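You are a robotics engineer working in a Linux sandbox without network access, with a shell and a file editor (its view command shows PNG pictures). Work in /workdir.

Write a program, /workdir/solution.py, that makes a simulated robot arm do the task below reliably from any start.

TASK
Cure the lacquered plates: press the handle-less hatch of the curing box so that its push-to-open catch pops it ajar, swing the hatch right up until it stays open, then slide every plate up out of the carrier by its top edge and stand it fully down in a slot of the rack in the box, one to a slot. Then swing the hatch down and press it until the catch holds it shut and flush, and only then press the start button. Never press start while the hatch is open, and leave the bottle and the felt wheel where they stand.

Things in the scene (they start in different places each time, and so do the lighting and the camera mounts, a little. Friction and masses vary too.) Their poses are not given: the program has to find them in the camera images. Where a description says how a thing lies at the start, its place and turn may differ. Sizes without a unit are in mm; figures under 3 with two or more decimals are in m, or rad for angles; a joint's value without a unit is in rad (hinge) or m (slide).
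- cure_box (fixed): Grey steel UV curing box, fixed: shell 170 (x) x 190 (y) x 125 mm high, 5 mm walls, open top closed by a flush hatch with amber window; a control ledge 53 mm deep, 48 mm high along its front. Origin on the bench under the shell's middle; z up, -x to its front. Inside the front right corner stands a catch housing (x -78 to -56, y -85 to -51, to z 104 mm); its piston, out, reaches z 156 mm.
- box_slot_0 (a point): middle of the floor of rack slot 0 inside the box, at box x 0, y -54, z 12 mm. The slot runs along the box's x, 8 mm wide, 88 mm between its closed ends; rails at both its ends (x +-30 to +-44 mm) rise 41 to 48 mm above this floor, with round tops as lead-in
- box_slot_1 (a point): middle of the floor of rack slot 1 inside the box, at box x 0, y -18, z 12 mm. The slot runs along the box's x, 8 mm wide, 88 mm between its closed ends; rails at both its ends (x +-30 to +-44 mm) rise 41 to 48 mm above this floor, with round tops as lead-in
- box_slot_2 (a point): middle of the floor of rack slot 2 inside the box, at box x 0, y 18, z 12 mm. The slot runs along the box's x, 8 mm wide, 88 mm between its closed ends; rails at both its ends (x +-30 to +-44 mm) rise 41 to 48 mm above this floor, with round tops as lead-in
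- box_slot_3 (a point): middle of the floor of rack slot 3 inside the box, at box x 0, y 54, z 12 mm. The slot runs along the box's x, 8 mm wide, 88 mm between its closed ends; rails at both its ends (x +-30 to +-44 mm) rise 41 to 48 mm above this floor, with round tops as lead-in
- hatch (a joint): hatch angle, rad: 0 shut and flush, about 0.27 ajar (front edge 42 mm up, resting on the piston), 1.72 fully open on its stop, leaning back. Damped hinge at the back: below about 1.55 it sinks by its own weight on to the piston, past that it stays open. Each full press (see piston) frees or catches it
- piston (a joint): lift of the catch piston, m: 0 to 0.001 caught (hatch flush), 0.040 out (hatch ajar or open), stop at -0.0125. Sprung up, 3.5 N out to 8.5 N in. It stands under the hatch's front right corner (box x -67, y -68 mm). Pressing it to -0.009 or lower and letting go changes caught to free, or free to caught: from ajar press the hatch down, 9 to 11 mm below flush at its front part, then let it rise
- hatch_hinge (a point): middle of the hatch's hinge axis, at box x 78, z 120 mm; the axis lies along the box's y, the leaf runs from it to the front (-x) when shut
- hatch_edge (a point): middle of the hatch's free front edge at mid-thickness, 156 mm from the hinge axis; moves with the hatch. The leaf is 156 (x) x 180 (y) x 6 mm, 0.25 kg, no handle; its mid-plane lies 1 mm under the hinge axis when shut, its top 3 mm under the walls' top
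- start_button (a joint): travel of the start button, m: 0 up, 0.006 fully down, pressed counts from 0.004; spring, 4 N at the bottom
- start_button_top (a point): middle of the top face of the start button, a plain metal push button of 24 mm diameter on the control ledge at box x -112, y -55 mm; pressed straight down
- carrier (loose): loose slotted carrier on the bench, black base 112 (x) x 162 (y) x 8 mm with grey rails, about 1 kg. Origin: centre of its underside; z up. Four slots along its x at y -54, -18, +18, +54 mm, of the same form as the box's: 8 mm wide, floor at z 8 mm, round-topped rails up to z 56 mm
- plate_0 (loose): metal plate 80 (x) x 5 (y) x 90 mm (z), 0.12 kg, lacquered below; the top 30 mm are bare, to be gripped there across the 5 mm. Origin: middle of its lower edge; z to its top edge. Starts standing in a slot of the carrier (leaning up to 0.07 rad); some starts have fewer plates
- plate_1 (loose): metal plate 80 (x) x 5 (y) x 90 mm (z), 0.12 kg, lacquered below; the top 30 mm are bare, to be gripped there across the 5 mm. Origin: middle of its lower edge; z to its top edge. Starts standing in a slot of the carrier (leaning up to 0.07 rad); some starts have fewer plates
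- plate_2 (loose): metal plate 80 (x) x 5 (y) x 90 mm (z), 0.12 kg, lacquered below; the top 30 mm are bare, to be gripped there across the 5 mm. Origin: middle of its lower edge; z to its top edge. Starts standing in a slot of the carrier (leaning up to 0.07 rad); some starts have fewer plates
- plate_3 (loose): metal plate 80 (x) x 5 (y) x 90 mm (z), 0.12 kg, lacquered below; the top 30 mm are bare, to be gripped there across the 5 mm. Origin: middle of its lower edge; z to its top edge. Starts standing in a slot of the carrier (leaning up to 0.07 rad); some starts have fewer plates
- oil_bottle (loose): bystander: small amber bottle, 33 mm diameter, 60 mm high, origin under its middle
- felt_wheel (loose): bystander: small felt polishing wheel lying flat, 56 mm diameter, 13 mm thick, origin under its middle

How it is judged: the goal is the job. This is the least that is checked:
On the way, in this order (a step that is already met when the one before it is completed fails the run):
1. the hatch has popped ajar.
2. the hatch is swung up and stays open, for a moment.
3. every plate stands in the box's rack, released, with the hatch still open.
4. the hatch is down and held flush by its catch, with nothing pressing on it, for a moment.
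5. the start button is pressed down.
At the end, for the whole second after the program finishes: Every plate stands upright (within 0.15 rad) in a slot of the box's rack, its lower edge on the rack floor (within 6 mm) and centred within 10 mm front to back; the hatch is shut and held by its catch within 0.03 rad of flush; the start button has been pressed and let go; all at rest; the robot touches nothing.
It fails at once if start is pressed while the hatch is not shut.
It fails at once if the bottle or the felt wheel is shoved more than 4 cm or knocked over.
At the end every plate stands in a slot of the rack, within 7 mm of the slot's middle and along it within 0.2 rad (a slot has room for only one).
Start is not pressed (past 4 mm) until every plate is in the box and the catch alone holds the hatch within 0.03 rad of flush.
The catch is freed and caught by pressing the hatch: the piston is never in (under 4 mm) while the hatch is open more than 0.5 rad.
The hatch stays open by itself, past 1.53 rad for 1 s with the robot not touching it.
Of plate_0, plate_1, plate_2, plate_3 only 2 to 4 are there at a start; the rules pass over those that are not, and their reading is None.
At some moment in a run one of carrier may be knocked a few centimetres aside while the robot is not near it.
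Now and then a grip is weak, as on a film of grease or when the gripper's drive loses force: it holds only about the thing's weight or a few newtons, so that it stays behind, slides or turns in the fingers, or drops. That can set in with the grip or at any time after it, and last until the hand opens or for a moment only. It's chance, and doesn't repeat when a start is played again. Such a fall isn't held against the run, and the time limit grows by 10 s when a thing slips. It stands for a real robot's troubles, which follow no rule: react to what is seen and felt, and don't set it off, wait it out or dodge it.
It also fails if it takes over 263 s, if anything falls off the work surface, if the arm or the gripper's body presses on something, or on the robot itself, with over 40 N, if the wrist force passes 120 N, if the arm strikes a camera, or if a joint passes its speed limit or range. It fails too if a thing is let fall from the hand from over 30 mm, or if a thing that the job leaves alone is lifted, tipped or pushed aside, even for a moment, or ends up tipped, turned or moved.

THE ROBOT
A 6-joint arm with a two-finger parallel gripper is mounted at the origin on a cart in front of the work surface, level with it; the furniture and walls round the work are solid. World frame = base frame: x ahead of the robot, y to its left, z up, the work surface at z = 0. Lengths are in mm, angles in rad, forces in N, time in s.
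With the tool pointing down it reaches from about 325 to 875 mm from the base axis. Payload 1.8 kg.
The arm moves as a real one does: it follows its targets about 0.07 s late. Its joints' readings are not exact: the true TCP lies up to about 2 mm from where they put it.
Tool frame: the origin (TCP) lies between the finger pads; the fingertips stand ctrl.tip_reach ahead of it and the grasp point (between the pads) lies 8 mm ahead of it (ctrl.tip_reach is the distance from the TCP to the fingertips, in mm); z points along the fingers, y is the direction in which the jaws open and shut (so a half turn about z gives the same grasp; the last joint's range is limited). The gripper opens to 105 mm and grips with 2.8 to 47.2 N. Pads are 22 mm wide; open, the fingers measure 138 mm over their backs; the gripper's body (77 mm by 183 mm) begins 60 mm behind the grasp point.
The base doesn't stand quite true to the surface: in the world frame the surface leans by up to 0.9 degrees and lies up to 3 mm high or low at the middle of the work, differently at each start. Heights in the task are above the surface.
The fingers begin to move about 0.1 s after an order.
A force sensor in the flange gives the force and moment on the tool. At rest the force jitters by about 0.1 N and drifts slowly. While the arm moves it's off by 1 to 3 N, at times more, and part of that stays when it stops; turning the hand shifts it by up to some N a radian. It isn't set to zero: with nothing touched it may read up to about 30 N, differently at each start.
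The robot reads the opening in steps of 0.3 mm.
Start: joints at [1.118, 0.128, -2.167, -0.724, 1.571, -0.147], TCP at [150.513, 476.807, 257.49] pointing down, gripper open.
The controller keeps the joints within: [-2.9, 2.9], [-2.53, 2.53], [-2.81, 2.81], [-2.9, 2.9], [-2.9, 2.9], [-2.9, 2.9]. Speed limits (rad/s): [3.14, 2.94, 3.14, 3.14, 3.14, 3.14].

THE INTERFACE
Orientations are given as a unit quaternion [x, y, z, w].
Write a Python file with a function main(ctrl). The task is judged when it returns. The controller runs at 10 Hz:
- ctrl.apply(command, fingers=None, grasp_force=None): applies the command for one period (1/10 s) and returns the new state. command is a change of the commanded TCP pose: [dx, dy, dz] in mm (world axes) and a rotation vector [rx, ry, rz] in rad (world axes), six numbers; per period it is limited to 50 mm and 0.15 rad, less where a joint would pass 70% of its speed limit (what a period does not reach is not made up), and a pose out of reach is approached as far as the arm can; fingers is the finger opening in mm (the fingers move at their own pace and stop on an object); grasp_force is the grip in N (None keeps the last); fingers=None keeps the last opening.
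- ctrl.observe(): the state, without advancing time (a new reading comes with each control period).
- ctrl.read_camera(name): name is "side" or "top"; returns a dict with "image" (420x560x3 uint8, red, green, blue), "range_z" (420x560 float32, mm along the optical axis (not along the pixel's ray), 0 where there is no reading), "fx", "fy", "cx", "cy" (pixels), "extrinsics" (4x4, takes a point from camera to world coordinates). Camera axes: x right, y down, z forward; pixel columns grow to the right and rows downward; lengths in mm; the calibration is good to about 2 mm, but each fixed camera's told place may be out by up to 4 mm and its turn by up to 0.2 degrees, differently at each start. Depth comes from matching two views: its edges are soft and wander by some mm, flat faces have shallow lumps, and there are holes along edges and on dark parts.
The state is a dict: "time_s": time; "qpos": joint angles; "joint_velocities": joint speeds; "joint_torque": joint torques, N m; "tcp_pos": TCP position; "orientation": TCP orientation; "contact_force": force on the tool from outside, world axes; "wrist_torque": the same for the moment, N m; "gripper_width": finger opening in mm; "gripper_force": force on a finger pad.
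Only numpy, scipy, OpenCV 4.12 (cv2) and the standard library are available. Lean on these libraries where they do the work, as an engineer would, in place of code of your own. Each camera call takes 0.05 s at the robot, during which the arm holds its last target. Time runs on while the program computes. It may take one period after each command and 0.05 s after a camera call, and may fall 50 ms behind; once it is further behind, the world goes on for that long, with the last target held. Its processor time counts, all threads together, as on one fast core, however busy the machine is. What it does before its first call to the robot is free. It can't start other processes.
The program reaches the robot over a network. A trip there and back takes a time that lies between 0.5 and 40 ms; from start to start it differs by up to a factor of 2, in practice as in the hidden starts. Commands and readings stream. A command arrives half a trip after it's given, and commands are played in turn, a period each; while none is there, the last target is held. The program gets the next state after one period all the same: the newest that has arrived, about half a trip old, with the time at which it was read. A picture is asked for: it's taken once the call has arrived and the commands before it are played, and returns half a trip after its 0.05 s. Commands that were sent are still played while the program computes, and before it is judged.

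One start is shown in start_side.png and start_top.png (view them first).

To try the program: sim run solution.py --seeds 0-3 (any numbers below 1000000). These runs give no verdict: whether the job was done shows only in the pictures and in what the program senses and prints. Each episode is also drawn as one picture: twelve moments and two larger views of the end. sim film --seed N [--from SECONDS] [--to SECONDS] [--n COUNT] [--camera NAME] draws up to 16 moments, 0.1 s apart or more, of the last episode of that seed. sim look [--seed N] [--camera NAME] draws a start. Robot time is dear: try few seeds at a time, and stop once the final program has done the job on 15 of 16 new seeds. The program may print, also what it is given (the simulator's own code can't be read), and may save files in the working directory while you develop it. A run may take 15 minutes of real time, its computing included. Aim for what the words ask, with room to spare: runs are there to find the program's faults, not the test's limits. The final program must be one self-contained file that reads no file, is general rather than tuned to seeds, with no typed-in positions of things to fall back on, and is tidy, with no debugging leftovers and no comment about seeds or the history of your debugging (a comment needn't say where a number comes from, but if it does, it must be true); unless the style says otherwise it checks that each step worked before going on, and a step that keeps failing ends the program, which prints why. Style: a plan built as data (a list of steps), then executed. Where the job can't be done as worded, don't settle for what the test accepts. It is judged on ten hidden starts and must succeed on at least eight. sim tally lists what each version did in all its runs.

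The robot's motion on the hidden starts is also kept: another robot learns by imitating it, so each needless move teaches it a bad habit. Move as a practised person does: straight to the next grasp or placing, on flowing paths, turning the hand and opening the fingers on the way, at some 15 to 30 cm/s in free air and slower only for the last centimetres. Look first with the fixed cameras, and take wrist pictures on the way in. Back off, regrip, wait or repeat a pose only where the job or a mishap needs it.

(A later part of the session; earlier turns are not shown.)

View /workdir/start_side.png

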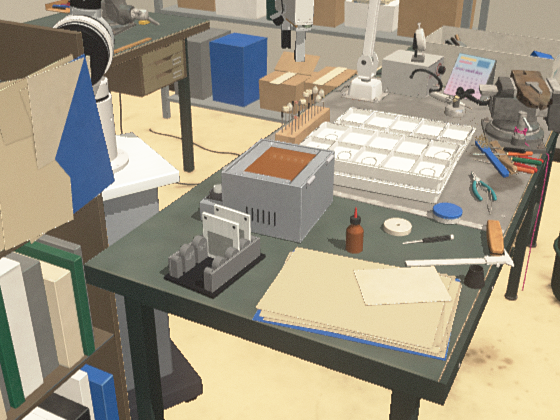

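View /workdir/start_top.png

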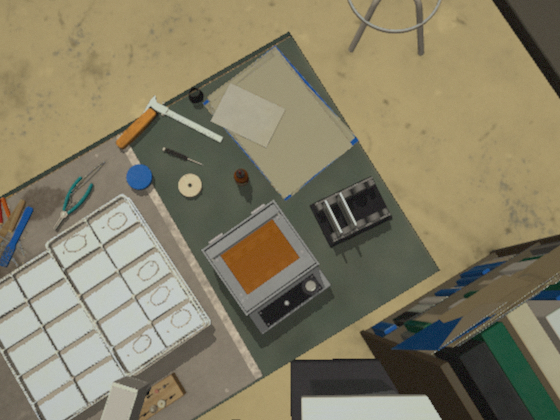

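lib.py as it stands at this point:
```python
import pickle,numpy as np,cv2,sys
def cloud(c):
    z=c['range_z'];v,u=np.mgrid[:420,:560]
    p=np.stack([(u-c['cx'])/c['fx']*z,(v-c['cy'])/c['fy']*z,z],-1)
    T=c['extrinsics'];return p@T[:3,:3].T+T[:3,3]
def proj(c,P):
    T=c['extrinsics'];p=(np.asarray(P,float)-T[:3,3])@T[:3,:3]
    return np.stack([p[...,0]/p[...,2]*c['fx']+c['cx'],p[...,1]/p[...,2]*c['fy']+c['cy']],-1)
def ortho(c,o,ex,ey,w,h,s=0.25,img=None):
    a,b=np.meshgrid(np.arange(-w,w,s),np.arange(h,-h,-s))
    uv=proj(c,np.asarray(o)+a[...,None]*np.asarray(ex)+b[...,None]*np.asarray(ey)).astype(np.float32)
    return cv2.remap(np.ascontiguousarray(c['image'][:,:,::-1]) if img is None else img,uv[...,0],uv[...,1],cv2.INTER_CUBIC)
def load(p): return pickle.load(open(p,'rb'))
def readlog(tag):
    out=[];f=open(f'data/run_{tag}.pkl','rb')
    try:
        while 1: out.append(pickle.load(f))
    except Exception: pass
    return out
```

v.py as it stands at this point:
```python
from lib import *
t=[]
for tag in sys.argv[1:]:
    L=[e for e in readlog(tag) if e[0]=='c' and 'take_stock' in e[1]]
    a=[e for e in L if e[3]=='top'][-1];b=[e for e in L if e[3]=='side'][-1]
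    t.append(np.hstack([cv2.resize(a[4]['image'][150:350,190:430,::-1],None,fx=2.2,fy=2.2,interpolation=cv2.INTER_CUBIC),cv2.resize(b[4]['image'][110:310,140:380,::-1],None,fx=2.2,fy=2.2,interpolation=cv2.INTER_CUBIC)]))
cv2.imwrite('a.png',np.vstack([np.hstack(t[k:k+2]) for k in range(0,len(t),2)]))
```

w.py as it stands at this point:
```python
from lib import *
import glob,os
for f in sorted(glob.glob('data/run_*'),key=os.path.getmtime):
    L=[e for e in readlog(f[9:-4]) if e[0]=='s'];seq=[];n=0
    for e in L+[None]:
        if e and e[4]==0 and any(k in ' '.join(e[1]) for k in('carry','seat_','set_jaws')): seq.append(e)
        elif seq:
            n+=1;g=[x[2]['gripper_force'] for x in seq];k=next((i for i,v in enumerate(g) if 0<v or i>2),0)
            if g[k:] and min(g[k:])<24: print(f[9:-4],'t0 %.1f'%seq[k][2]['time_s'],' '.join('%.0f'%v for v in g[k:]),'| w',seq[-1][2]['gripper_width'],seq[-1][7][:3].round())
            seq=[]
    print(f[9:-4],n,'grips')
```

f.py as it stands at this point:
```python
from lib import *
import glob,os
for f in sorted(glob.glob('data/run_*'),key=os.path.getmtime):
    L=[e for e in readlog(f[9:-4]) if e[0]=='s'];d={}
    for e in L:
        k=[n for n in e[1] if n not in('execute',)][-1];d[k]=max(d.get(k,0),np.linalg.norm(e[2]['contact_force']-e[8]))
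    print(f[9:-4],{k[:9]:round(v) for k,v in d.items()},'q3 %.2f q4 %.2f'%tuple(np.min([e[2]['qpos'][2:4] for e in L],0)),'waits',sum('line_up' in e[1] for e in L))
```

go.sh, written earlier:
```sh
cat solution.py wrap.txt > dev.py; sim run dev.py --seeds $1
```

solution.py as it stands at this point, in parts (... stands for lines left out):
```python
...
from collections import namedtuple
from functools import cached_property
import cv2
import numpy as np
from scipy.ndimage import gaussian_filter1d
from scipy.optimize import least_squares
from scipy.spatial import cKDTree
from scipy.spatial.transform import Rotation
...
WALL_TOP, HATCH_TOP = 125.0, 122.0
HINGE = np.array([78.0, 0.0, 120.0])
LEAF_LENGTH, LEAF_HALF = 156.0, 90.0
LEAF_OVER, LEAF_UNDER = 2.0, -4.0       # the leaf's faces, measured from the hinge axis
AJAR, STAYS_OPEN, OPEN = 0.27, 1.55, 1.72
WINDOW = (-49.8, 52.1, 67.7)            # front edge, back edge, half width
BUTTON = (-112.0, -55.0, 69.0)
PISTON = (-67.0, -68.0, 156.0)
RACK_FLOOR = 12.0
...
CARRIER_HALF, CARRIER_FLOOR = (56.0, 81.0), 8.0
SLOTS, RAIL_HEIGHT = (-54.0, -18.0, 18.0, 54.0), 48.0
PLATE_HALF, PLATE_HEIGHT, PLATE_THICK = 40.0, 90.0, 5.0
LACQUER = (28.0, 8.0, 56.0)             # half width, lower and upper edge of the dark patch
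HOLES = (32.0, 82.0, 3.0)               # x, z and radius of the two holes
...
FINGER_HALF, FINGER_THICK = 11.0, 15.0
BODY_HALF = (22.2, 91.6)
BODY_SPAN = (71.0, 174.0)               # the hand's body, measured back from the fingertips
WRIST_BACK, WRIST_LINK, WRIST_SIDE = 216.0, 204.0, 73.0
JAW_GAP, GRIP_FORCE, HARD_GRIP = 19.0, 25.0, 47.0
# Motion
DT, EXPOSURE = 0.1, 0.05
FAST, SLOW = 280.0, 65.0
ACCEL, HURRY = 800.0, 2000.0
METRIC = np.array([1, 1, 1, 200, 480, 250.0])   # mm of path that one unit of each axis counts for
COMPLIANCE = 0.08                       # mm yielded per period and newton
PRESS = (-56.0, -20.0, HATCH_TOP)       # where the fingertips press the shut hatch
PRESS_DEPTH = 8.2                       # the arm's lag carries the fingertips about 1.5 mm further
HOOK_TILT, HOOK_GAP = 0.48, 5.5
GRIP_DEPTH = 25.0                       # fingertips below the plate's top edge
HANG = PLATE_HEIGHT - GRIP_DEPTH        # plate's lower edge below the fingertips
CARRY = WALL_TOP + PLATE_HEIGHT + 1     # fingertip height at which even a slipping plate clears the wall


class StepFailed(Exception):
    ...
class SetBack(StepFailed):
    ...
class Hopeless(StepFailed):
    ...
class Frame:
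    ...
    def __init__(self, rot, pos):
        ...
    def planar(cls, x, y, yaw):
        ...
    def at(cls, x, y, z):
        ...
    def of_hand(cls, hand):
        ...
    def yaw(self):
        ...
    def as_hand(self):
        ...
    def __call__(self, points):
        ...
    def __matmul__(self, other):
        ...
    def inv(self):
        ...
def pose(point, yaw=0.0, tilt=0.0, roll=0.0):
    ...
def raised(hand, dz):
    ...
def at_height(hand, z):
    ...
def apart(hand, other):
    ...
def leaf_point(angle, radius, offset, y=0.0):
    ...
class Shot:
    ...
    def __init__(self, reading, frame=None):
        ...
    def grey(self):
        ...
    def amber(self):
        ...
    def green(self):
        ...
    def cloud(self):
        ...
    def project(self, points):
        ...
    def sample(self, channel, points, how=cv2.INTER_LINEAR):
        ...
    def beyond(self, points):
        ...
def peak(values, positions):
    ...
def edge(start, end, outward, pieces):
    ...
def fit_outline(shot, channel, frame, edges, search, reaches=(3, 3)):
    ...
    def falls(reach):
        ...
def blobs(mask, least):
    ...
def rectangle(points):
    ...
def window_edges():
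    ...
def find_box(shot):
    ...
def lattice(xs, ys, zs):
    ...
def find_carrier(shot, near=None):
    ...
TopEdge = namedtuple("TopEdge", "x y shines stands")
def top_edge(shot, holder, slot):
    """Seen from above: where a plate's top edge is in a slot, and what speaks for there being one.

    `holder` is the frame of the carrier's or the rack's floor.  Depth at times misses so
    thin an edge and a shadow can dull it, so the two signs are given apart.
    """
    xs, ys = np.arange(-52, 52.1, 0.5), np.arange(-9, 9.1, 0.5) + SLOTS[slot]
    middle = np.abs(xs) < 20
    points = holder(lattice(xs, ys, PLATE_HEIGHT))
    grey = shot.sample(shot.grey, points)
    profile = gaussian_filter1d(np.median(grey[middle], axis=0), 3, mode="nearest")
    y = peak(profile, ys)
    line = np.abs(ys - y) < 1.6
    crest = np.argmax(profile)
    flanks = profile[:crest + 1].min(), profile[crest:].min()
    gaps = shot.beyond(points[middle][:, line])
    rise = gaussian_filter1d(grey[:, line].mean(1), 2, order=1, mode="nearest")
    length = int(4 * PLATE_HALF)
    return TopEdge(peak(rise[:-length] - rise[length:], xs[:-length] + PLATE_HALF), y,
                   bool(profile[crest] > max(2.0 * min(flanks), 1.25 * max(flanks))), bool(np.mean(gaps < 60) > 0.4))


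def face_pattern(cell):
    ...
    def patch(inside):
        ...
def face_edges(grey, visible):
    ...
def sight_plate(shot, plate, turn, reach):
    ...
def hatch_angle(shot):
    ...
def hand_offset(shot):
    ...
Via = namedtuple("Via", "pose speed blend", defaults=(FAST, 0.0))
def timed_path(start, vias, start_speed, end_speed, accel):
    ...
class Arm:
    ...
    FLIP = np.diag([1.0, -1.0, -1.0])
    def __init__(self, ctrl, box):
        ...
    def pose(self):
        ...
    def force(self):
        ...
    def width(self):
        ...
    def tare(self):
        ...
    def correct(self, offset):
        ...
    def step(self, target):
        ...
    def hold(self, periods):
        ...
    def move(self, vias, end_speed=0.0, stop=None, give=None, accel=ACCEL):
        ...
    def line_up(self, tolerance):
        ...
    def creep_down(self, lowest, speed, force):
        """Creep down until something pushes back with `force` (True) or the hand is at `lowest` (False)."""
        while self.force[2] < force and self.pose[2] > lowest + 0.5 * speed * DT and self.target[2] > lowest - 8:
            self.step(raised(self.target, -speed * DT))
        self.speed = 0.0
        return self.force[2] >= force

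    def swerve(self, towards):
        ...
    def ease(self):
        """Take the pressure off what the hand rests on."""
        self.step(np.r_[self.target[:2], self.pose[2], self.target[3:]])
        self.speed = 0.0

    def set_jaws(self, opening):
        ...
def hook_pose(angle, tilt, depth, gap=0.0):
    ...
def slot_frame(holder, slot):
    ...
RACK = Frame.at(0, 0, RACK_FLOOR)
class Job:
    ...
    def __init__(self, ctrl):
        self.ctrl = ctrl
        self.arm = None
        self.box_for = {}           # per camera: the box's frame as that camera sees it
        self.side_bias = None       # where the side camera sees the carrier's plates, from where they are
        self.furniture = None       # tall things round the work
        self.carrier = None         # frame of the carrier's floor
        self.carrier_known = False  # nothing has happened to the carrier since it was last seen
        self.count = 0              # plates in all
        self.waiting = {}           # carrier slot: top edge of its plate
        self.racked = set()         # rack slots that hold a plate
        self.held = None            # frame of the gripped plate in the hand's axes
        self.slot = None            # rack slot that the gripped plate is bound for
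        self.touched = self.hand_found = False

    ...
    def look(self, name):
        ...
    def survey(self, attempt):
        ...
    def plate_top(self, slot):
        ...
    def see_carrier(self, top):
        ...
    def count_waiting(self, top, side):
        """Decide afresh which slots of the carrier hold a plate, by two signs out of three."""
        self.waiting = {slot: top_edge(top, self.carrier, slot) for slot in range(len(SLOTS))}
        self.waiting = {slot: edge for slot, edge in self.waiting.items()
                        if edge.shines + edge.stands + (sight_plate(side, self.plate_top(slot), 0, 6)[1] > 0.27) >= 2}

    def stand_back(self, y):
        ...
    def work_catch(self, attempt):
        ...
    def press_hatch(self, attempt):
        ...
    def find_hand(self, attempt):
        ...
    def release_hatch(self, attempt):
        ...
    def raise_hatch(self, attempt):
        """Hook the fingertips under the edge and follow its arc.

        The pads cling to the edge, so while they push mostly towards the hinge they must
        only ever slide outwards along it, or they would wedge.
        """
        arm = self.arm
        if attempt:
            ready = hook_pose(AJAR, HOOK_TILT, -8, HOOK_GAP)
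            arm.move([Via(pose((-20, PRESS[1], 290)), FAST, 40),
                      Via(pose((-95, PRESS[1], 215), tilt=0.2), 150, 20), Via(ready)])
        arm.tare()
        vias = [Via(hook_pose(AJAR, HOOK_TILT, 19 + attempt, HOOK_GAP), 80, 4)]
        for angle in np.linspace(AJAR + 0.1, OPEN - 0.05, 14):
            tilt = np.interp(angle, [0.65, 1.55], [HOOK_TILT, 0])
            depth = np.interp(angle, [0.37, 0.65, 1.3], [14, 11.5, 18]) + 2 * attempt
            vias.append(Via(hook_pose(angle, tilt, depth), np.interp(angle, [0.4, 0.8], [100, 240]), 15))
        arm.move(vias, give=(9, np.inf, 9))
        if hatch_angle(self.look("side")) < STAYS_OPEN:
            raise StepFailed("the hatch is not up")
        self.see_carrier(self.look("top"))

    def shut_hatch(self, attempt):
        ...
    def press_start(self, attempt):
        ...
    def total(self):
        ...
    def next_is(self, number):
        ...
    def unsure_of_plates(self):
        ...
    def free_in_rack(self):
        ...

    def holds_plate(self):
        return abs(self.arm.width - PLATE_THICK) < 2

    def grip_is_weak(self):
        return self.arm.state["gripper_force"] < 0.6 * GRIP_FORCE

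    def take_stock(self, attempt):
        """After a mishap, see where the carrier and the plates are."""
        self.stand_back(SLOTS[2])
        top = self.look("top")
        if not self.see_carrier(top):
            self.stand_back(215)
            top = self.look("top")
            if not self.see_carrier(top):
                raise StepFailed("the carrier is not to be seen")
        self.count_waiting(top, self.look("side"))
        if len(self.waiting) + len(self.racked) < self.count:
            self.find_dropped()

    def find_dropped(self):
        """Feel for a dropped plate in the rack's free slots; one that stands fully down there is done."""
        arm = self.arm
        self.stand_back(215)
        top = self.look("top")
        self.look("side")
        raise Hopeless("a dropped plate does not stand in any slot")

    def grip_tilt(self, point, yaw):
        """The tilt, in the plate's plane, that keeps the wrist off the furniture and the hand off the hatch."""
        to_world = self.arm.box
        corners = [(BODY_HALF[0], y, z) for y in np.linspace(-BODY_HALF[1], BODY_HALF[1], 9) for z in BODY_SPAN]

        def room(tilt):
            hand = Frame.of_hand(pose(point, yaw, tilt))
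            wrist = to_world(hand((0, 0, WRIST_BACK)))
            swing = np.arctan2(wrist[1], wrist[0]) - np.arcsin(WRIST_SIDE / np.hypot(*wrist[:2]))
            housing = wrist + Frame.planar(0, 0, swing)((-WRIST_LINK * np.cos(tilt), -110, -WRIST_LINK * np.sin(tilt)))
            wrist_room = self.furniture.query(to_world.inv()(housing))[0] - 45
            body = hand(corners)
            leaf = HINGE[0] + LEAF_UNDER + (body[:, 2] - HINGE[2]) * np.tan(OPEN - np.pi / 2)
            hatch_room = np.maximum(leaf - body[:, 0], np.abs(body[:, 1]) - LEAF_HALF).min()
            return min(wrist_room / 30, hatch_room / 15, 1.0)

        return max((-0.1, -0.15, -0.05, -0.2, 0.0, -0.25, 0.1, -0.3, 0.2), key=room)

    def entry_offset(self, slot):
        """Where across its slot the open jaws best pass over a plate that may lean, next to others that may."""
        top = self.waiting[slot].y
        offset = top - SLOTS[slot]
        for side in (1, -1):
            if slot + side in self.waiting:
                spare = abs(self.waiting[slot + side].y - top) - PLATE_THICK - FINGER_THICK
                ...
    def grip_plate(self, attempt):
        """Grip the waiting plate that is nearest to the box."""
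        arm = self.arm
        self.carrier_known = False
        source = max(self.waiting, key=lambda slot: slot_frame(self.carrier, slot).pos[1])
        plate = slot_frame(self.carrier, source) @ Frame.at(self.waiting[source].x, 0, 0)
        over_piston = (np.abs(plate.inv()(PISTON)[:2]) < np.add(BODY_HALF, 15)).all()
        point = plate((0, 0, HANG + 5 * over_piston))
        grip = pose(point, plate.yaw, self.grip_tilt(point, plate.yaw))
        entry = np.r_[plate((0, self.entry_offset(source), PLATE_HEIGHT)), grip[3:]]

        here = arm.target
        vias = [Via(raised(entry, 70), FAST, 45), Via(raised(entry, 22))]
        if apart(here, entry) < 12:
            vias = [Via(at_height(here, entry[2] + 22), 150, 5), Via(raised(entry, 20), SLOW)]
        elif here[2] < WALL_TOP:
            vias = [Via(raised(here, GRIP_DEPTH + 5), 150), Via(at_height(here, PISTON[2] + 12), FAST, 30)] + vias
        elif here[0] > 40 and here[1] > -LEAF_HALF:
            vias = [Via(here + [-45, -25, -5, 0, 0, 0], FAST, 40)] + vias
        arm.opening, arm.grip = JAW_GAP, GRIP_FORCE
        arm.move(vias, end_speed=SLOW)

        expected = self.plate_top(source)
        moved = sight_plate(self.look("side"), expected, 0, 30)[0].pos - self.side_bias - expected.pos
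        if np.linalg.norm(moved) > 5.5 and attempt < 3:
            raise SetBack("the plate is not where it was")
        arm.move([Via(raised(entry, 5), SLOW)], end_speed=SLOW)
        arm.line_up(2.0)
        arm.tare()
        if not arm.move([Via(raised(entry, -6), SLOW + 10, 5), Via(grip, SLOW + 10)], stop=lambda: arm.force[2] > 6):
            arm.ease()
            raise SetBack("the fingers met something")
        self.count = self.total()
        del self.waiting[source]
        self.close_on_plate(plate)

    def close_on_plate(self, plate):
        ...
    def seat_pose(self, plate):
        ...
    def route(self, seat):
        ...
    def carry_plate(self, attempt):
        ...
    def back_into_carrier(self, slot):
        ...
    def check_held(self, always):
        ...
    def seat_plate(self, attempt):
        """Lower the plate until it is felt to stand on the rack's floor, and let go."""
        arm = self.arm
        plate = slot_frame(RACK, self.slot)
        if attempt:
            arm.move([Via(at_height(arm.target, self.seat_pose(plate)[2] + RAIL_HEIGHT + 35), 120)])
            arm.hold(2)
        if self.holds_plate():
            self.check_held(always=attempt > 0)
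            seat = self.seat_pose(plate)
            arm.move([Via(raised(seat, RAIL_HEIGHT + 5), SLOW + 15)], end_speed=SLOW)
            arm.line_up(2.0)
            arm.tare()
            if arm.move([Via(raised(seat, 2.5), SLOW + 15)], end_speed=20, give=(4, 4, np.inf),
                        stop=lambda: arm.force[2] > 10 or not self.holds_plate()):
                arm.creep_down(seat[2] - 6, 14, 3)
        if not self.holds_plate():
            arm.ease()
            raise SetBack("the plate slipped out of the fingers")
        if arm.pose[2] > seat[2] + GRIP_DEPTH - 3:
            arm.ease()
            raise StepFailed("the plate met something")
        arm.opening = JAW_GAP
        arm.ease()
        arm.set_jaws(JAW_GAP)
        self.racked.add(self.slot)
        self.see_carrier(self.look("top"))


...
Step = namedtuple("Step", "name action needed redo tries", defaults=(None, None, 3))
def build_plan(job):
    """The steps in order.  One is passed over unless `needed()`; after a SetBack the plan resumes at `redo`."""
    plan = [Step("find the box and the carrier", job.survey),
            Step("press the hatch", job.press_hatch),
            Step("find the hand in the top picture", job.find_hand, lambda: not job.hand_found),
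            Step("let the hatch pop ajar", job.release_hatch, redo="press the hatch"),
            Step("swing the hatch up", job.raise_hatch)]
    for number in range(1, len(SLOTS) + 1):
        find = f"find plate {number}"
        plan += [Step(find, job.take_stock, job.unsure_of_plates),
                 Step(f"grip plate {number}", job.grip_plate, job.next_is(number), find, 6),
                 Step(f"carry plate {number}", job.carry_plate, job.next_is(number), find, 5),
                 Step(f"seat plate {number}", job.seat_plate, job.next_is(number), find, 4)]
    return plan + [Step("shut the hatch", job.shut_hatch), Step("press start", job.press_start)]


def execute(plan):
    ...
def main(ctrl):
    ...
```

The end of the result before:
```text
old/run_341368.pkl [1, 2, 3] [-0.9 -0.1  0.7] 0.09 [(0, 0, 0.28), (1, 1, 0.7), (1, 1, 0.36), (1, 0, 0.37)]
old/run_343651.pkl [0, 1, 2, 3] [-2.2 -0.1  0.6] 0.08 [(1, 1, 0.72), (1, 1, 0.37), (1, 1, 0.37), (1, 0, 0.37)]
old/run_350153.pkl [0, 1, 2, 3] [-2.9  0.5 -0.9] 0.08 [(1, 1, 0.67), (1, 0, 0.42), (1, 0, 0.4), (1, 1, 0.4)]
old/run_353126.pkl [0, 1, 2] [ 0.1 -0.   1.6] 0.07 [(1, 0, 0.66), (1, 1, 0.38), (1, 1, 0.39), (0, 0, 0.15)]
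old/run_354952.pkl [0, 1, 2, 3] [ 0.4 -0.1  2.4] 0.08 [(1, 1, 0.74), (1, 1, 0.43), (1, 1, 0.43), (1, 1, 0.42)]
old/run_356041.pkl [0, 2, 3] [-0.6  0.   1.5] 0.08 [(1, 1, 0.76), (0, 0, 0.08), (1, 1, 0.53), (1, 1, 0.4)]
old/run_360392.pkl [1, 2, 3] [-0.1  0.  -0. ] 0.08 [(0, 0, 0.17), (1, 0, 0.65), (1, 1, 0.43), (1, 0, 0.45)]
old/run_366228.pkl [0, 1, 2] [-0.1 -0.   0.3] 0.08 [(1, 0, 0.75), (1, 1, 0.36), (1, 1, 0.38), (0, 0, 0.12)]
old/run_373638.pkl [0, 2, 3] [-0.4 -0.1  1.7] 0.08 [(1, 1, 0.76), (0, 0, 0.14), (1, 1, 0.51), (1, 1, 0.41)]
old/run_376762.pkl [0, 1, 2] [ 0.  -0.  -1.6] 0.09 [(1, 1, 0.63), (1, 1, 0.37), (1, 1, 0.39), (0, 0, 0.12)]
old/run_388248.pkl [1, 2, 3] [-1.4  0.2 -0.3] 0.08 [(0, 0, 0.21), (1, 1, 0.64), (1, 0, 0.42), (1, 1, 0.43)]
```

```bash
cd /workdir; sed -i 's/bool(np.mean(gaps < 60) > 0.4))/bool(np.mean(gaps > 72) < 0.6))/; s/\[1\] > 0.27) >= 2/[1] > 0.3) >= 2/' solution.py
cat > drop.sh <<'E'
(cat solution.py; sed "s/^DROP = None/DROP = $2/" wrap.txt) > dev.py; sim run dev.py --seeds $1 | grep -v "drawn, pic\|printed"
E
sh drop.sh 2-7 "{'354952':-172,'353126':-160,'388248':-135,'350153':-100,'373638':-60,'366228':-200}"
cat > v.py <<'E'
from lib import *
t=[]
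for tag in sys.argv[1:]:
    L=[e for e in readlog(tag) if e[0]=='c' and 'take_stock' in e[1]]
    if not L: t.append(np.zeros((440,1056,3),np.uint8));continue
    a=[e for e in L if e[3]=='top'][-1];b=[e for e in L if e[3]=='side'][-1]
    t.append(np.hstack([cv2.resize(a[4]['image'][150:350,190:430,::-1],None,fx=2.2,fy=2.2,interpolation=cv2.INTER_CUBIC),cv2.resize(b[4]['image'][110:310,140:380,::-1],None,fx=2.2,fy=2.2,interpolation=cv2.INTER_CUBIC)]))
cv2.imwrite('a.png',np.vstack([np.hstack(t[k:k+2]) for k in range(0,len(t),2)]))
E
python3 v.py 354952 353126 388248 350153 373638 366228
```

View /workdir/a.png

```text
seed 2: ran (16.12 s, 0.12 s of it while the program computed)
  peaks (forces smoothed over 0.04 s; joint_speed as a share of its limit): {'wrist_N': 11.7, 'joint_speed': 0.62}
    LOG 354952
        box [469. 272.  -2.] plates [0, 1, 2, 3] bias [ 0.4 -0.1  2.4]
        catch 113.0 10N
        sight 0 [-0.22  2.2  -0.  ] 0.4
    FAKE WEAK [   3. -165.  208.]
    The grip has gone weak.
    FAKE DROP [   3. -156.  219.]
    Could not carry plate 1 yet: the plate slipped out of the fingers.
        sight 0 [-4.48 25.14 -0.  ] 0.25
    Could not grip plate 1 yet: the plate is not where it was.
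    Stopping: could not find plate 1: a dropped plate does not stand in any slot.
seed 3: ran (15.56 s, 0.12 s of it while the program computed)
  peaks (forces smoothed over 0.04 s; joint_speed as a share of its limit): {'wrist_N': 11.1, 'joint_speed': 0.55}
    LOG 353126
        box [489. 272.  -7.] plates [0, 1, 2] bias [ 0.1 -0.   1.6]
        catch 113.0 10N
        sight 0 [-0.02  1.74 -0.  ] 0.35
    FAKE WEAK [ -25. -159.  216.]
    The grip has gone weak.
    FAKE DROP [ -11. -110.  220.]
    Could not seat plate 1 yet: the plate slipped out of the fingers.
    Stopping: could not find plate 1: a dropped plate does not stand in any slot.
seed 4: ran (15.32 s, 0.11 s of it while the program computed)
  peaks (forces smoothed over 0.04 s; joint_speed as a share of its limit): {'wrist_N': 11.08, 'joint_speed': 0.58}
    LOG 388248
        box [476. 263.   2.] plates [1, 2, 3] bias [-1.4  0.2 -0.3]
        catch 112.9 10N
        sight 0 [-1.35  0.13 -0.  ] 0.41
    FAKE WEAK [   1. -128.  216.]
    The grip has gone weak.
    FAKE DROP [  1. -77. 218.]
    Could not seat plate 1 yet: the plate slipped out of the fingers.
    Stopping: could not find plate 1: a dropped plate does not stand in any slot.
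seed 5: ran (17.84 s, 0.12 s of it while the program computed)
  peaks (forces smoothed over 0.04 s; joint_speed as a share of its limit): {'wrist_N': 11.26, 'joint_speed': 0.55}
    LOG 350153
        box [491. 275.  -4.] plates [0, 1, 2, 3] bias [-2.9  0.5 -0.9]
        catch 113.0 9N
        sight 0 [-2.26 -0.29 -0.  ] 0.4
    The grip has gone weak.
    The grip has gone weak.
    FAKE WEAK [ -0. -75. 216.]
    The grip has gone weak.
    FAKE DROP [  4. -25. 220.]
    Could not seat plate 1 yet: the plate slipped out of the fingers.
    Stopping: could not find plate 1: a dropped plate does not stand in any slot.
seed 6: ran (18.23 s, 0.09 s of it while the program computed)
  peaks (forces smoothed over 0.04 s; joint_speed as a share of its limit): {'wrist_N': 11.43, 'joint_speed': 0.51}
    LOG 373638
        box [514. 248.   4.] plates [0, 2, 3] bias [-0.4 -0.1  1.7]
        catch 113.0 10N
        sight 0 [  3.91 -10.25  -0.  ] 0.51
    Could not grip plate 1 yet: the plate is not where it was.
        KNOCK [11. 17.  0.]
        sight 0 [-1.13  1.37 -0.  ] 0.4
    FAKE WEAK [  0. -54. 216.]
    The grip has gone weak.
    FAKE DROP [  3.  -5. 220.]
    Could not seat plate 1 yet: the plate slipped out of the fingers.
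    Stopping: could not find plate 1: a dropped plate does not stand in any slot.
seed 7: ran (16.06 s, 0.08 s of it while the program computed)
  peaks (forces smoothed over 0.04 s; joint_speed as a share of its limit): {'wrist_N': 11.73, 'joint_speed': 0.53}
    LOG 366228
        box [512. 280.   0.] plates [0, 1, 2] bias [-0.1 -0.   0.3]
        catch 113.0 11N
        sight 0 [ 0.19  0.41 -0.  ] 0.37
    FAKE WEAK [ -30. -198.  208.]
    The grip has gone weak.
    FAKE DROP [ -34. -179.  215.]
    Could not carry plate 1 yet: the plate slipped out of the fingers.
        sight 0 [21.25  2.7  -0.  ] 0.21
    Could not grip plate 1 yet: the plate is not where it was.
        KNOCK [-20.  17.   0.]
    Stopping: could not find plate 1: a dropped plate does not stand in any slot.
6 run
```

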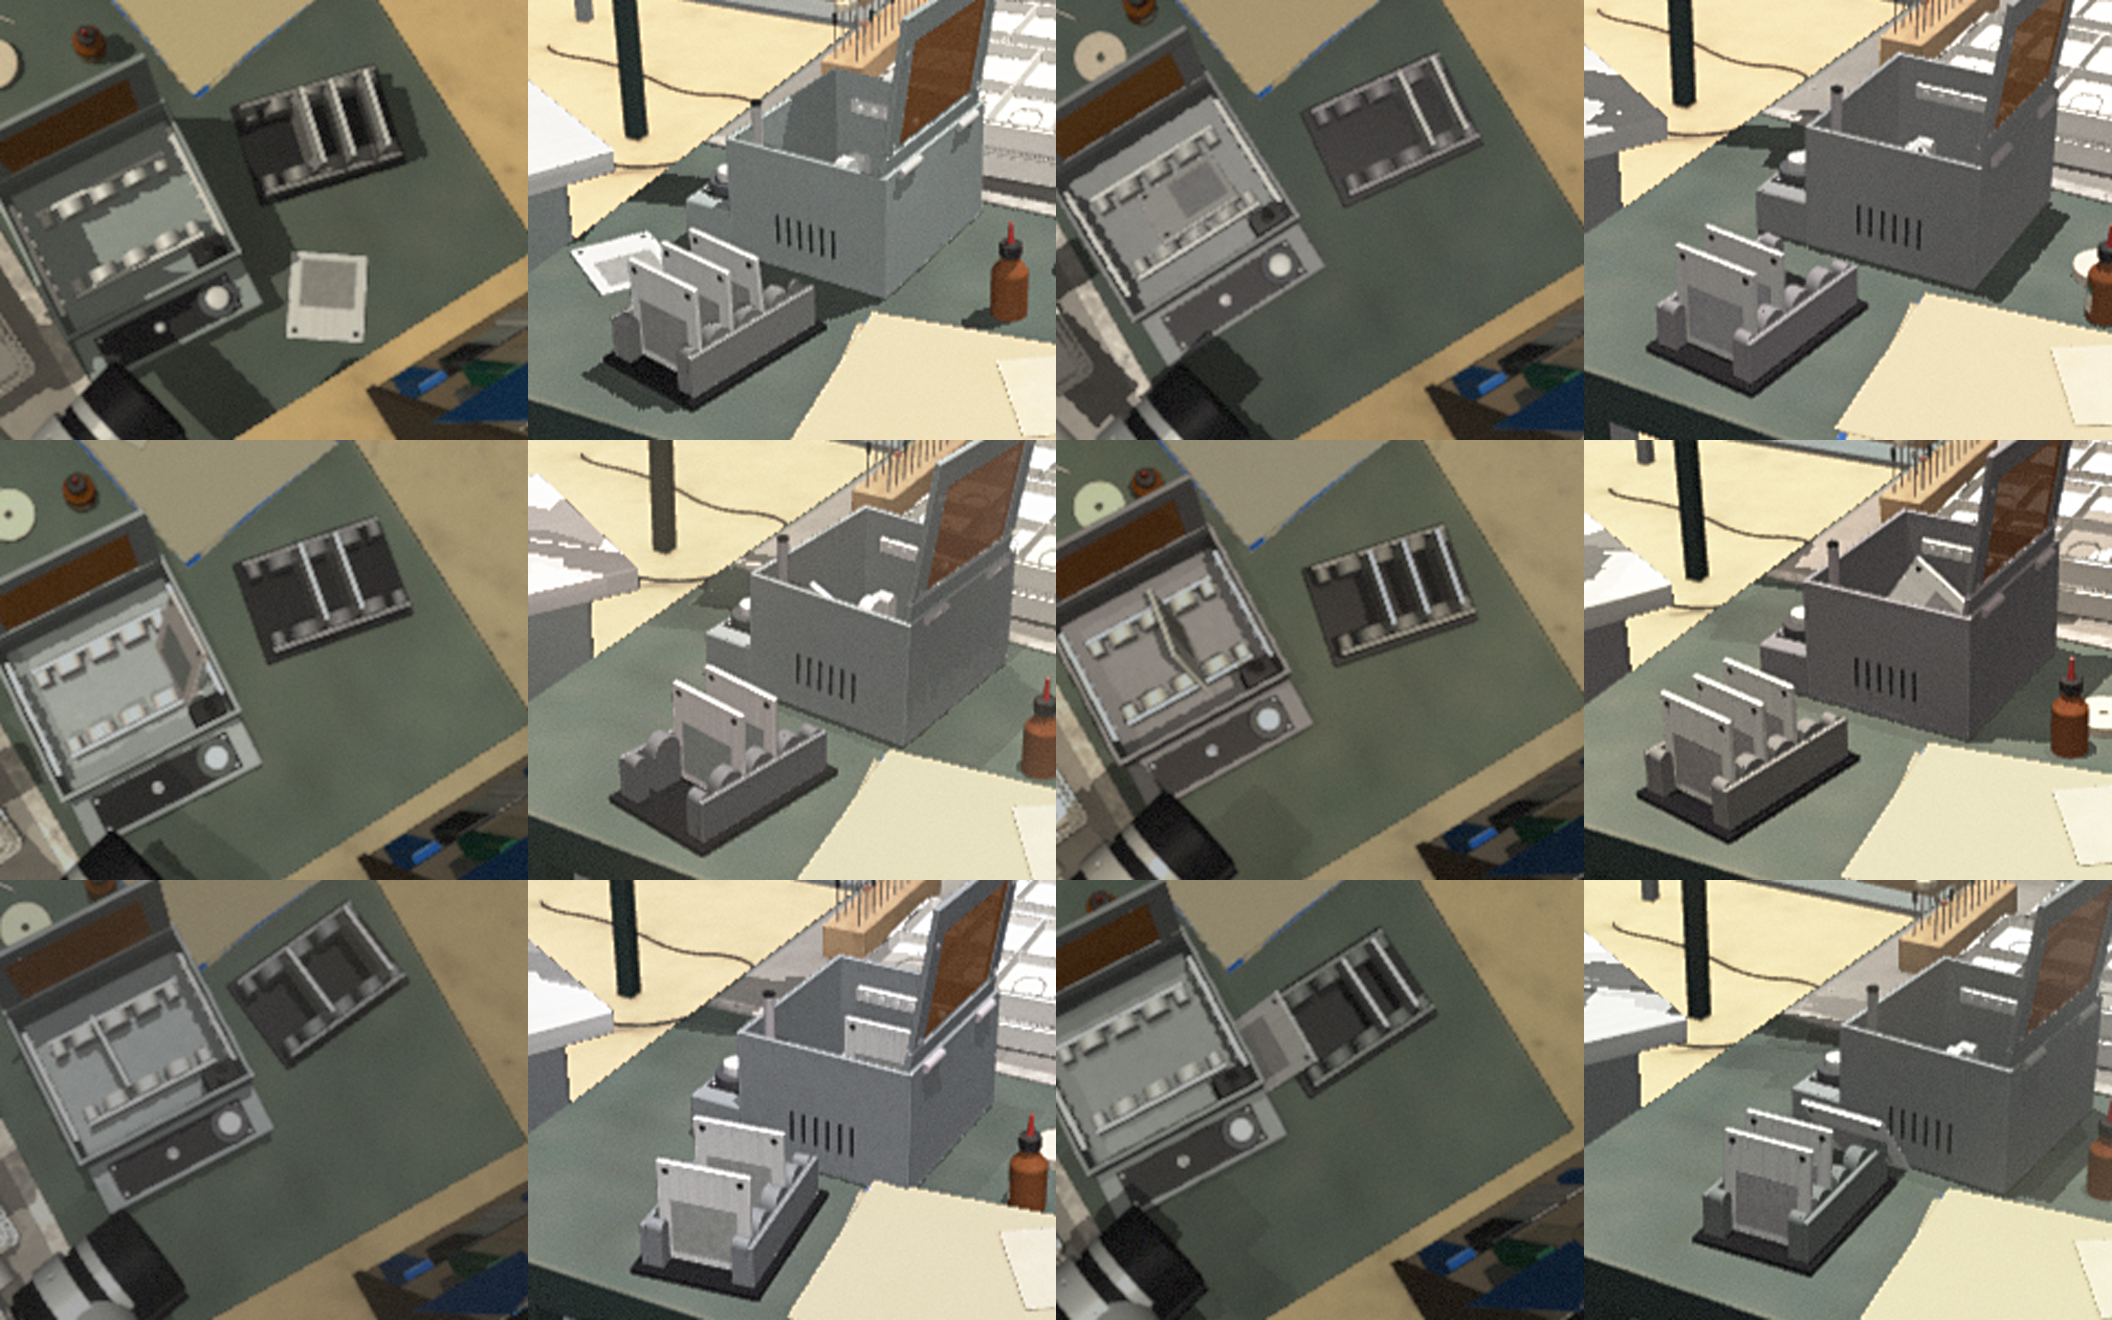

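```bash
cd /workdir; python3 - <<'E'
s=open('solution.py').read()
def rep(a,b,new):
    global s
    i=s.index(a);j=s.index(b,i) if b else len(s);s=s[:i]+new+s[j:]
def sub(a,b):
    global s
    assert a in s,a
    s=s.replace(a,b)
rep("        while self.force[2] < force and","        self.speed = 0.0\n        return self.force",'''        drop = speed * DT
        while self.force[2] < force and self.target[2] > lowest - 8:
            drop = min(speed * DT, self.pose[2] - drop - lowest)    # the last drop has yet to show in the pose
            if drop < 0.2:
                break
            self.step(raised(self.target, -drop))
''')
rep("PRESS_DEPTH =","HOOK_TILT","PRESS_DEPTH = 9.7\n")
rep("    def find_dropped","    def grip_tilt",'''    def find_dropped(self):
        """Feel for a dropped plate in the rack's free slots; if it stands fully down in one, it is loaded."""
        arm = self.arm
        self.stand_back(215)
        top = self.look("top")
        edges = {slot: top_edge(top, RACK, slot) for slot in self.free_in_rack()}
        level = RACK_FLOOR + PLATE_HEIGHT
        arm.opening = 0.0
        for slot in sorted(edges, key=lambda slot: (edges[slot].stands, edges[slot].shines), reverse=True):
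            probe = pose((0, SLOTS[slot], level), tilt=-0.1)
            arm.move([Via(at_height(probe, max(arm.target[2], 150)), FAST, 20), Via(at_height(probe, 140))], end_speed=25)
            arm.tare()
            met = arm.creep_down(level - 5, 22, 3)
            height = arm.pose[2] - level
            arm.ease()
            if met and abs(height - 1) < 3:
                self.racked.add(slot)
                self.carrier_known = False
                if self.plates_left():
                    self.stand_back(SLOTS[3] + 20)
                    self.see_carrier(self.look("top"))
                return
            arm.move([Via(at_height(probe, 150), 150)])
            if met:
                break
        raise Hopeless("a dropped plate does not stand upright in any slot, and the hand cannot right it")

''')
sub('''                self.carrier_known = False
                if self.plates_left():
                    self.stand_back(SLOTS[3] + 20)
                    self.see_carrier(self.look("top"))
                return''','''                self.see_carrier(self.look("top"))
                return''')
open('solution.py','w').write(s)
E
rm data/run_*; sh go.sh 20-31 | grep -v "drawn, pic\|printed\|sight 0 " | awk '/^seed/{print "\n"$0;next}{sub(/^ +/,"");printf "%s | ",$0}' | sed 's/peaks (forces[^)]*)//'; python3 w.py | grep t0; python3 f.py
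```

```text

seed 20: ran (37.6 s, 0.35 s of it while the program computed)
: {'wrist_N': 16.36, 'joint_speed': 0.55} | LOG 367106 | box [481. 280.  -1.] plates [0, 1, 3] bias [0.8 0.1 2.8] | catch 112.3 9N | sight 0.4 [-0.55 -1.1  -0.  ] 0.81 | seat 2 [ 0.2  0.8 -1.2] tilt -0.10 z 75 | sight 0.4 [-0.45 -1.33 -0.  ] 0.82 | seat 1 [ 0.2  0.8 -1.1] tilt -0.10 z 75 | sight 0.4 [-0.83 -0.11 -0.  ] 0.67 | seat 0 [ 0.2  0.9 -1.1] tilt -0.10 z 75 | catch 112.4 9N | The plates are in the box, the hatch is shut and start has been pressed. | 
seed 21: ran (44.33 s, 0.42 s of it while the program computed)
: {'wrist_N': 16.56, 'joint_speed': 0.57} | LOG 391483 | box [477. 282.   5.] plates [0, 1, 2, 3] bias [ 0.7 -0.1  3. ] | catch 112.4 9N | sight 0.4 [-1.18  0.2  -0.  ] 0.4 | seat 3 [ 0.8  0.3 -2.2] tilt -0.10 z 74 | sight 0.4 [-1.89  0.28 -0.  ] 0.53 | seat 2 [ 0.8  0.3 -2.2] tilt -0.10 z 74 | sight 0.4 [-1.32  0.39 -0.  ] 0.72 | seat 1 [ 0.8  0.3 -2.3] tilt -0.10 z 74 | sight 0.4 [-0.86  0.95 -0.  ] 0.61 | KNOCK [-62. -35.   0.] | seat 0 [ 0.8  0.3 -2.3] tilt -0.10 z 74 | catch 112.4 9N | The plates are in the box, the hatch is shut and start has been pressed. | 
seed 22: ran (44.71 s, 0.41 s of it while the program computed)
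: {'wrist_N': 19.89, 'joint_speed': 0.55} | LOG 385753 | box [483. 265.  -1.] plates [0, 1, 2, 3] bias [0.1 0.  0.1] | catch 112.3 10N | sight 0.4 [-0.73  1.39 -0.  ] 0.73 | seat 3 [ 0.2  0.3 -2.4] tilt -0.10 z 74 | sight 0.4 [-0.51  0.32 -0.  ] 0.78 | seat 2 [ 0.2  0.3 -2.3] tilt -0.10 z 74 | sight 0.4 [-1.1   1.03 -0.  ] 0.78 | seat 1 [ 0.1  0.4 -3.2] tilt -0.10 z 73 | sight 0.4 [-0.17  0.44 -0.  ] 0.67 | seat 0 [ 0.3  0.3 -1.5] tilt -0.10 z 75 | catch 112.4 9N | The plates are in the box, the hatch is shut and start has been pressed. | 
seed 23: ran (36.97 s, 0.3 s of it while the program computed)
: {'wrist_N': 19.44, 'joint_speed': 0.6} | LOG 349453 | box [474. 243.   1.] plates [1, 2, 3] bias [-1.4  0.   0.7] | catch 112.3 10N | sight 0.4 [-1.89  0.88 -0.  ] 0.77 | seat 2 [ 0.1  0.5 -2.9] tilt -0.10 z 73 | sight 0.4 [-1.66  1.89 -0.  ] 0.76 | seat 1 [ 0.1  0.5 -2.9] tilt -0.10 z 73 | sight 0.4 [-1.39  2.08 -0.  ] 0.62 | seat 0 [ 0.1  0.5 -2.9] tilt -0.10 z 73 | catch 112.4 9N | The plates are in the box, the hatch is shut and start has been pressed. | 
seed 24: ran (44.16 s, 0.34 s of it while the program computed)
: {'wrist_N': 22.88, 'joint_speed': 0.62} | LOG 359683 | box [468. 255.  -1.] plates [0, 1, 2, 3] bias [ 0.2 -0.   3.1] | catch 112.4 10N | sight 0.4 [-2.08  0.3  -0.  ] 0.54 | seat 3 [ 0.7  0.3 -2.3] tilt -0.10 z 74 | sight 0.4 [-1.45  0.49 -0.  ] 0.79 | seat 2 [ 0.7  0.3 -2.3] tilt -0.10 z 74 | sight 0.4 [-0.82  1.66 -0.  ] 0.83 | seat 1 [ 0.8  0.3 -2.3] tilt -0.10 z 74 | sight 0.4 [-0.94  1.34 -0.  ] 0.7 | seat 0 [ 0.7  0.3 -2.3] tilt -0.10 z 74 | catch 112.4 8N | The plates are in the box, the hatch is shut and start has been pressed. | 
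seed 25: ran (29.69 s, 0.25 s of it while the program computed)
: {'wrist_N': 18.86, 'joint_speed': 0.5} | LOG 372014 | box [492. 265.  -6.] plates [0, 3] bias [-0.7 -0.  -1.7] | catch 112.6 9N | sight 0.4 [-1.27 -0.9  -0.  ] 0.67 | seat 1 [ 0.5  0.3 -6.1] tilt -0.10 z 70 | sight 0.4 [-1.65 -0.54 -0.  ] 0.56 | seat 0 [ 1.2  0.2 -0.7] tilt -0.10 z 75 | catch 112.5 9N | The plates are in the box, the hatch is shut and start has been pressed. | 
seed 26: ran (48.02 s, 0.4 s of it while the program computed)
: {'wrist_N': 18.97, 'joint_speed': 0.58} | LOG 357586 | box [465. 287.   1.] plates [0, 1, 2, 3] bias [0.3 0.  3.1] | catch 112.3 9N | sight 0.4 [1.19 1.34 0.04] 0.55 | seat 3 [ 0.3  0.4 -1.4] tilt -0.10 z 75 | Could not grip plate 2 yet: the plate is not where it was. | KNOCK [ 15. -19.   0.] | sight 0.4 [-0.27  0.75 -0.  ] 0.71 | seat 2 [ 0.3  0.5 -1.3] tilt -0.10 z 75 | sight 0.4 [-0.64  0.98 -0.  ] 0.8 | seat 1 [ 0.2  0.5 -1.4] tilt -0.10 z 75 | sight 0.4 [-0.51  1.75 -0.  ] 0.68 | seat 0 [ 0.3  0.5 -1.4] tilt -0.10 z 75 | catch 112.5 9N | The plates are in the box, the hatch is shut and start has been pressed. | 
seed 27: ran (44.58 s, 0.41 s of it while the program computed)
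: {'wrist_N': 14.98, 'joint_speed': 0.55} | LOG 347224 | box [480. 278.   9.] plates [0, 1, 2, 3] bias [-0.6 -0.   2. ] | catch 112.4 9N | sight 0.4 [-3.11 -0.91 -0.  ] 0.83 | seat 3 [ 1.1  0.2 -0.8] tilt -0.10 z 75 | sight 0.4 [-2.19 -0.87 -0.  ] 0.79 | seat 2 [ 1.1  0.1 -0.8] tilt -0.10 z 75 | sight 0.4 [-2.11 -0.69 -0.  ] 0.78 | seat 1 [ 1.1  0.1 -0.8] tilt -0.10 z 75 | sight 0.4 [-2.68 -0.07 -0.  ] 0.64 | seat 0 [ 1.1  0.  -0.7] tilt -0.10 z 75 | catch 112.4 8N | The plates are in the box, the hatch is shut and start has been pressed. | 
seed 28: ran (43.75 s, 0.39 s of it while the program computed)
: {'wrist_N': 17.02, 'joint_speed': 0.55} | LOG 334358 | box [488. 267.  -1.] plates [0, 1, 2, 3] bias [-0.3 -0.   1.5] | catch 112.4 10N | sight 0.4 [-2.41 -0.42 -0.  ] 0.78 | seat 3 [ 1.2  0.2 -0.9] tilt -0.10 z 80 | sight 0.4 [-1.74  0.61 -0.  ] 0.84 | seat 2 [ 1.2  0.2 -0.9] tilt -0.10 z 75 | sight 0.4 [-0.93  0.34 -0.  ] 0.84 | seat 1 [ 0.9  0.2 -2.2] tilt -0.10 z 74 | sight 0.4 [-3.44  0.93 -0.  ] 0.7 | seat 0 [ 0.9  0.2 -2.1] tilt -0.10 z 74 | catch 112.5 8N | The plates are in the box, the hatch is shut and start has been pressed. | 
seed 29: ran (43.93 s, 0.41 s of it while the program computed)
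: {'wrist_N': 22.23, 'joint_speed': 0.58} | LOG 371257 | box [465. 287.  -3.] plates [0, 1, 2, 3] bias [-1.2  0.1 -1.6] | catch 112.4 9N | sight 0.4 [-2.32  1.45 -0.  ] 0.42 | seat 3 [ 1.   0.8 -0.8] tilt -0.10 z 75 | sight 0.4 [-2.19  1.42 -0.  ] 0.58 | seat 2 [ 1.1  0.8 -0.7] tilt -0.15 z 76 | sight 0.4 [-1.35  1.07 -0.  ] 0.75 | seat 1 [ 1.1  0.7 -0.7] tilt -0.15 z 76 | sight 0.4 [-1.58  1.14 -0.  ] 0.6 | seat 0 [ 1.2  0.9 -0.7] tilt -0.15 z 76 | catch 112.7 9N | The plates are in the box, the hatch is shut and start has been pressed. | 
seed 30: ran (43.72 s, 0.41 s of it while the program computed)
: {'wrist_N': 23.11, 'joint_speed': 0.6} | LOG 325711 | box [471. 260.  -6.] plates [0, 1, 2, 3] bias [-0.4  0.1 -0.2] | catch 112.4 9N | sight 0.4 [-0.92  1.64 -0.  ] 0.49 | seat 3 [ 1.1  0.6 -0.9] tilt -0.10 z 75 | sight 0.4 [-1.18  1.9  -0.  ] 0.74 | seat 2 [ 1.   0.6 -1. ] tilt -0.10 z 75 | sight 0.4 [-0.59  1.56 -0.  ] 0.79 | seat 1 [ 0.8  0.6 -1.4] tilt -0.10 z 75 | sight 0.4 [2.   0.39 0.04] 0.63 | seat 0 [ 0.8  0.5 -1.4] tilt -0.10 z 75 | catch 112.4 8N | The plates are in the box, the hatch is shut and start has been pressed. | 
seed 31: ran (37.08 s, 0.3 s of it while the program computed)
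: {'wrist_N': 23.48, 'joint_speed': 0.61} | LOG 322309 | box [477. 265.   3.] plates [0, 2, 3] bias [0.5 0.1 2.4] | catch 112.4 10N | sight 0.4 [-0.97  0.26 -0.  ] 0.74 | seat 2 [ 0.8  0.3 -2.2] tilt -0.10 z 74 | sight 0.4 [-0.08  0.58 -0.  ] 0.82 | seat 1 [ 0.8  0.3 -2.2] tilt -0.10 z 74 | sight 0.4 [ 0.19  1.1  -0.  ] 0.67 | seat 0 [ 0.8  0.2 -2.2] tilt -0.10 z 74 | catch 112.4 8N | The plates are in the box, the hatch is shut and start has been pressed. | 12 run | 372014 t0 9.8 25 25 25 25 25 25 17 16 16 16 16 16 16 16 16 16 16 16 16 16 16 16 16 16 16 16 16 16 16 16 16 16 16 16 16 16 16 | w 5.022 [ -0. -18.  70.]
357586 t0 20.6 0 25 25 25 25 25 25 25 25 25 25 25 25 25 25 25 25 25 25 25 25 25 25 25 25 25 25 25 25 25 25 25 25 25 25 25 25 25 | w 5.022 [-0. 18. 75.]
325711 t0 24.1 25 25 21 20 20 20 20 20 20 20 20 20 20 20 20 20 20 20 20 20 20 20 20 20 20 20 20 20 20 20 20 20 20 20 20 20 | w 5.022 [  0. -18.  74.]
325711 t0 31.1 25 25 19 19 19 19 19 19 19 19 19 19 19 19 19 19 19 19 19 19 19 19 19 19 19 19 19 19 19 19 19 19 19 19 19 19 | w 5.022 [  0. -54.  74.]
367106 {'press_hat': 12, 'release_h': 11, 'raise_hat': 5, 'grip_plat': 5, 'carry_pla': 4, 'g': 19, 'shut_hatc': 15, 'press_sta': 14} q3 -2.67 q4 -2.37 waits 3
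349453 {'press_hat': 12, 'release_h': 11, 'raise_hat': 4, 'grip_plat': 3, 'carry_pla': 4, 'g': 19, 'shut_hatc': 14, 'press_sta': 22} q3 -2.76 q4 -2.46 waits 3
391483 {'press_hat': 12, 'release_h': 11, 'raise_hat': 4, 'grip_plat': 4, 'carry_pla': 4, 'g': 19, 'shut_hatc': 13, 'press_sta': 17} q3 -2.70 q4 -2.37 waits 4
385753 {'press_hat': 12, 'release_h': 11, 'raise_hat': 5, 'grip_plat': 3, 'carry_pla': 4, 'g': 20, 'shut_hatc': 13, 'press_sta': 21} q3 -2.69 q4 -2.35 waits 4
372014 {'press_hat': 12, 'release_h': 10, 'raise_hat': 5, 'grip_plat': 3, 'carry_pla': 4, 'g': 13, 'shut_hatc': 13, 'press_sta': 20} q3 -2.64 q4 -2.23 waits 2
359683 {'press_hat': 12, 'release_h': 11, 'raise_hat': 4, 'grip_plat': 3, 'carry_pla': 4, 'g': 20, 'shut_hatc': 13, 'press_sta': 24} q3 -2.76 q4 -2.51 waits 4
347224 {'press_hat': 12, 'release_h': 11, 'raise_hat': 4, 'grip_plat': 4, 'carry_pla': 6, 'g': 16, 'shut_hatc': 15, 'press_sta': 15} q3 -2.69 q4 -2.37 waits 4
357586 {'press_hat': 11, 'release_h': 10, 'raise_hat': 3, 'grip_plat': 3, 'carry_pla': 4, 'g': 15, 'take_stoc': 4, 'shut_hatc': 14, 'press_sta': 21} q3 -2.70 q4 -2.42 waits 2
334358 {'press_hat': 12, 'release_h': 11, 'raise_hat': 4, 'grip_plat': 4, 'carry_pla': 4, 'g': 19, 'shut_hatc': 12, 'press_sta': 15} q3 -2.69 q4 -2.36 waits 4
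371257 {'press_hat': 12, 'release_h': 11, 'raise_hat': 4, 'grip_plat': 5, 'carry_pla': 5, 'g': 17, 'shut_hatc': 14, 'press_sta': 24} q3 -2.70 q4 -2.41 waits 1
322309 {'press_hat': 12, 'release_h': 11, 'raise_hat': 4, 'grip_plat': 4, 'carry_pla': 4, 'g': 21, 'shut_hatc': 13, 'press_sta': 24} q3 -2.74 q4 -2.51 waits 3
325711 {'press_hat': 12, 'release_h': 11, 'raise_hat': 4, 'grip_plat': 3, 'carry_pla': 4, 'g': 13, 'shut_hatc': 13, 'press_sta': 25} q3 -2.73 q4 -2.48 waits 4
```

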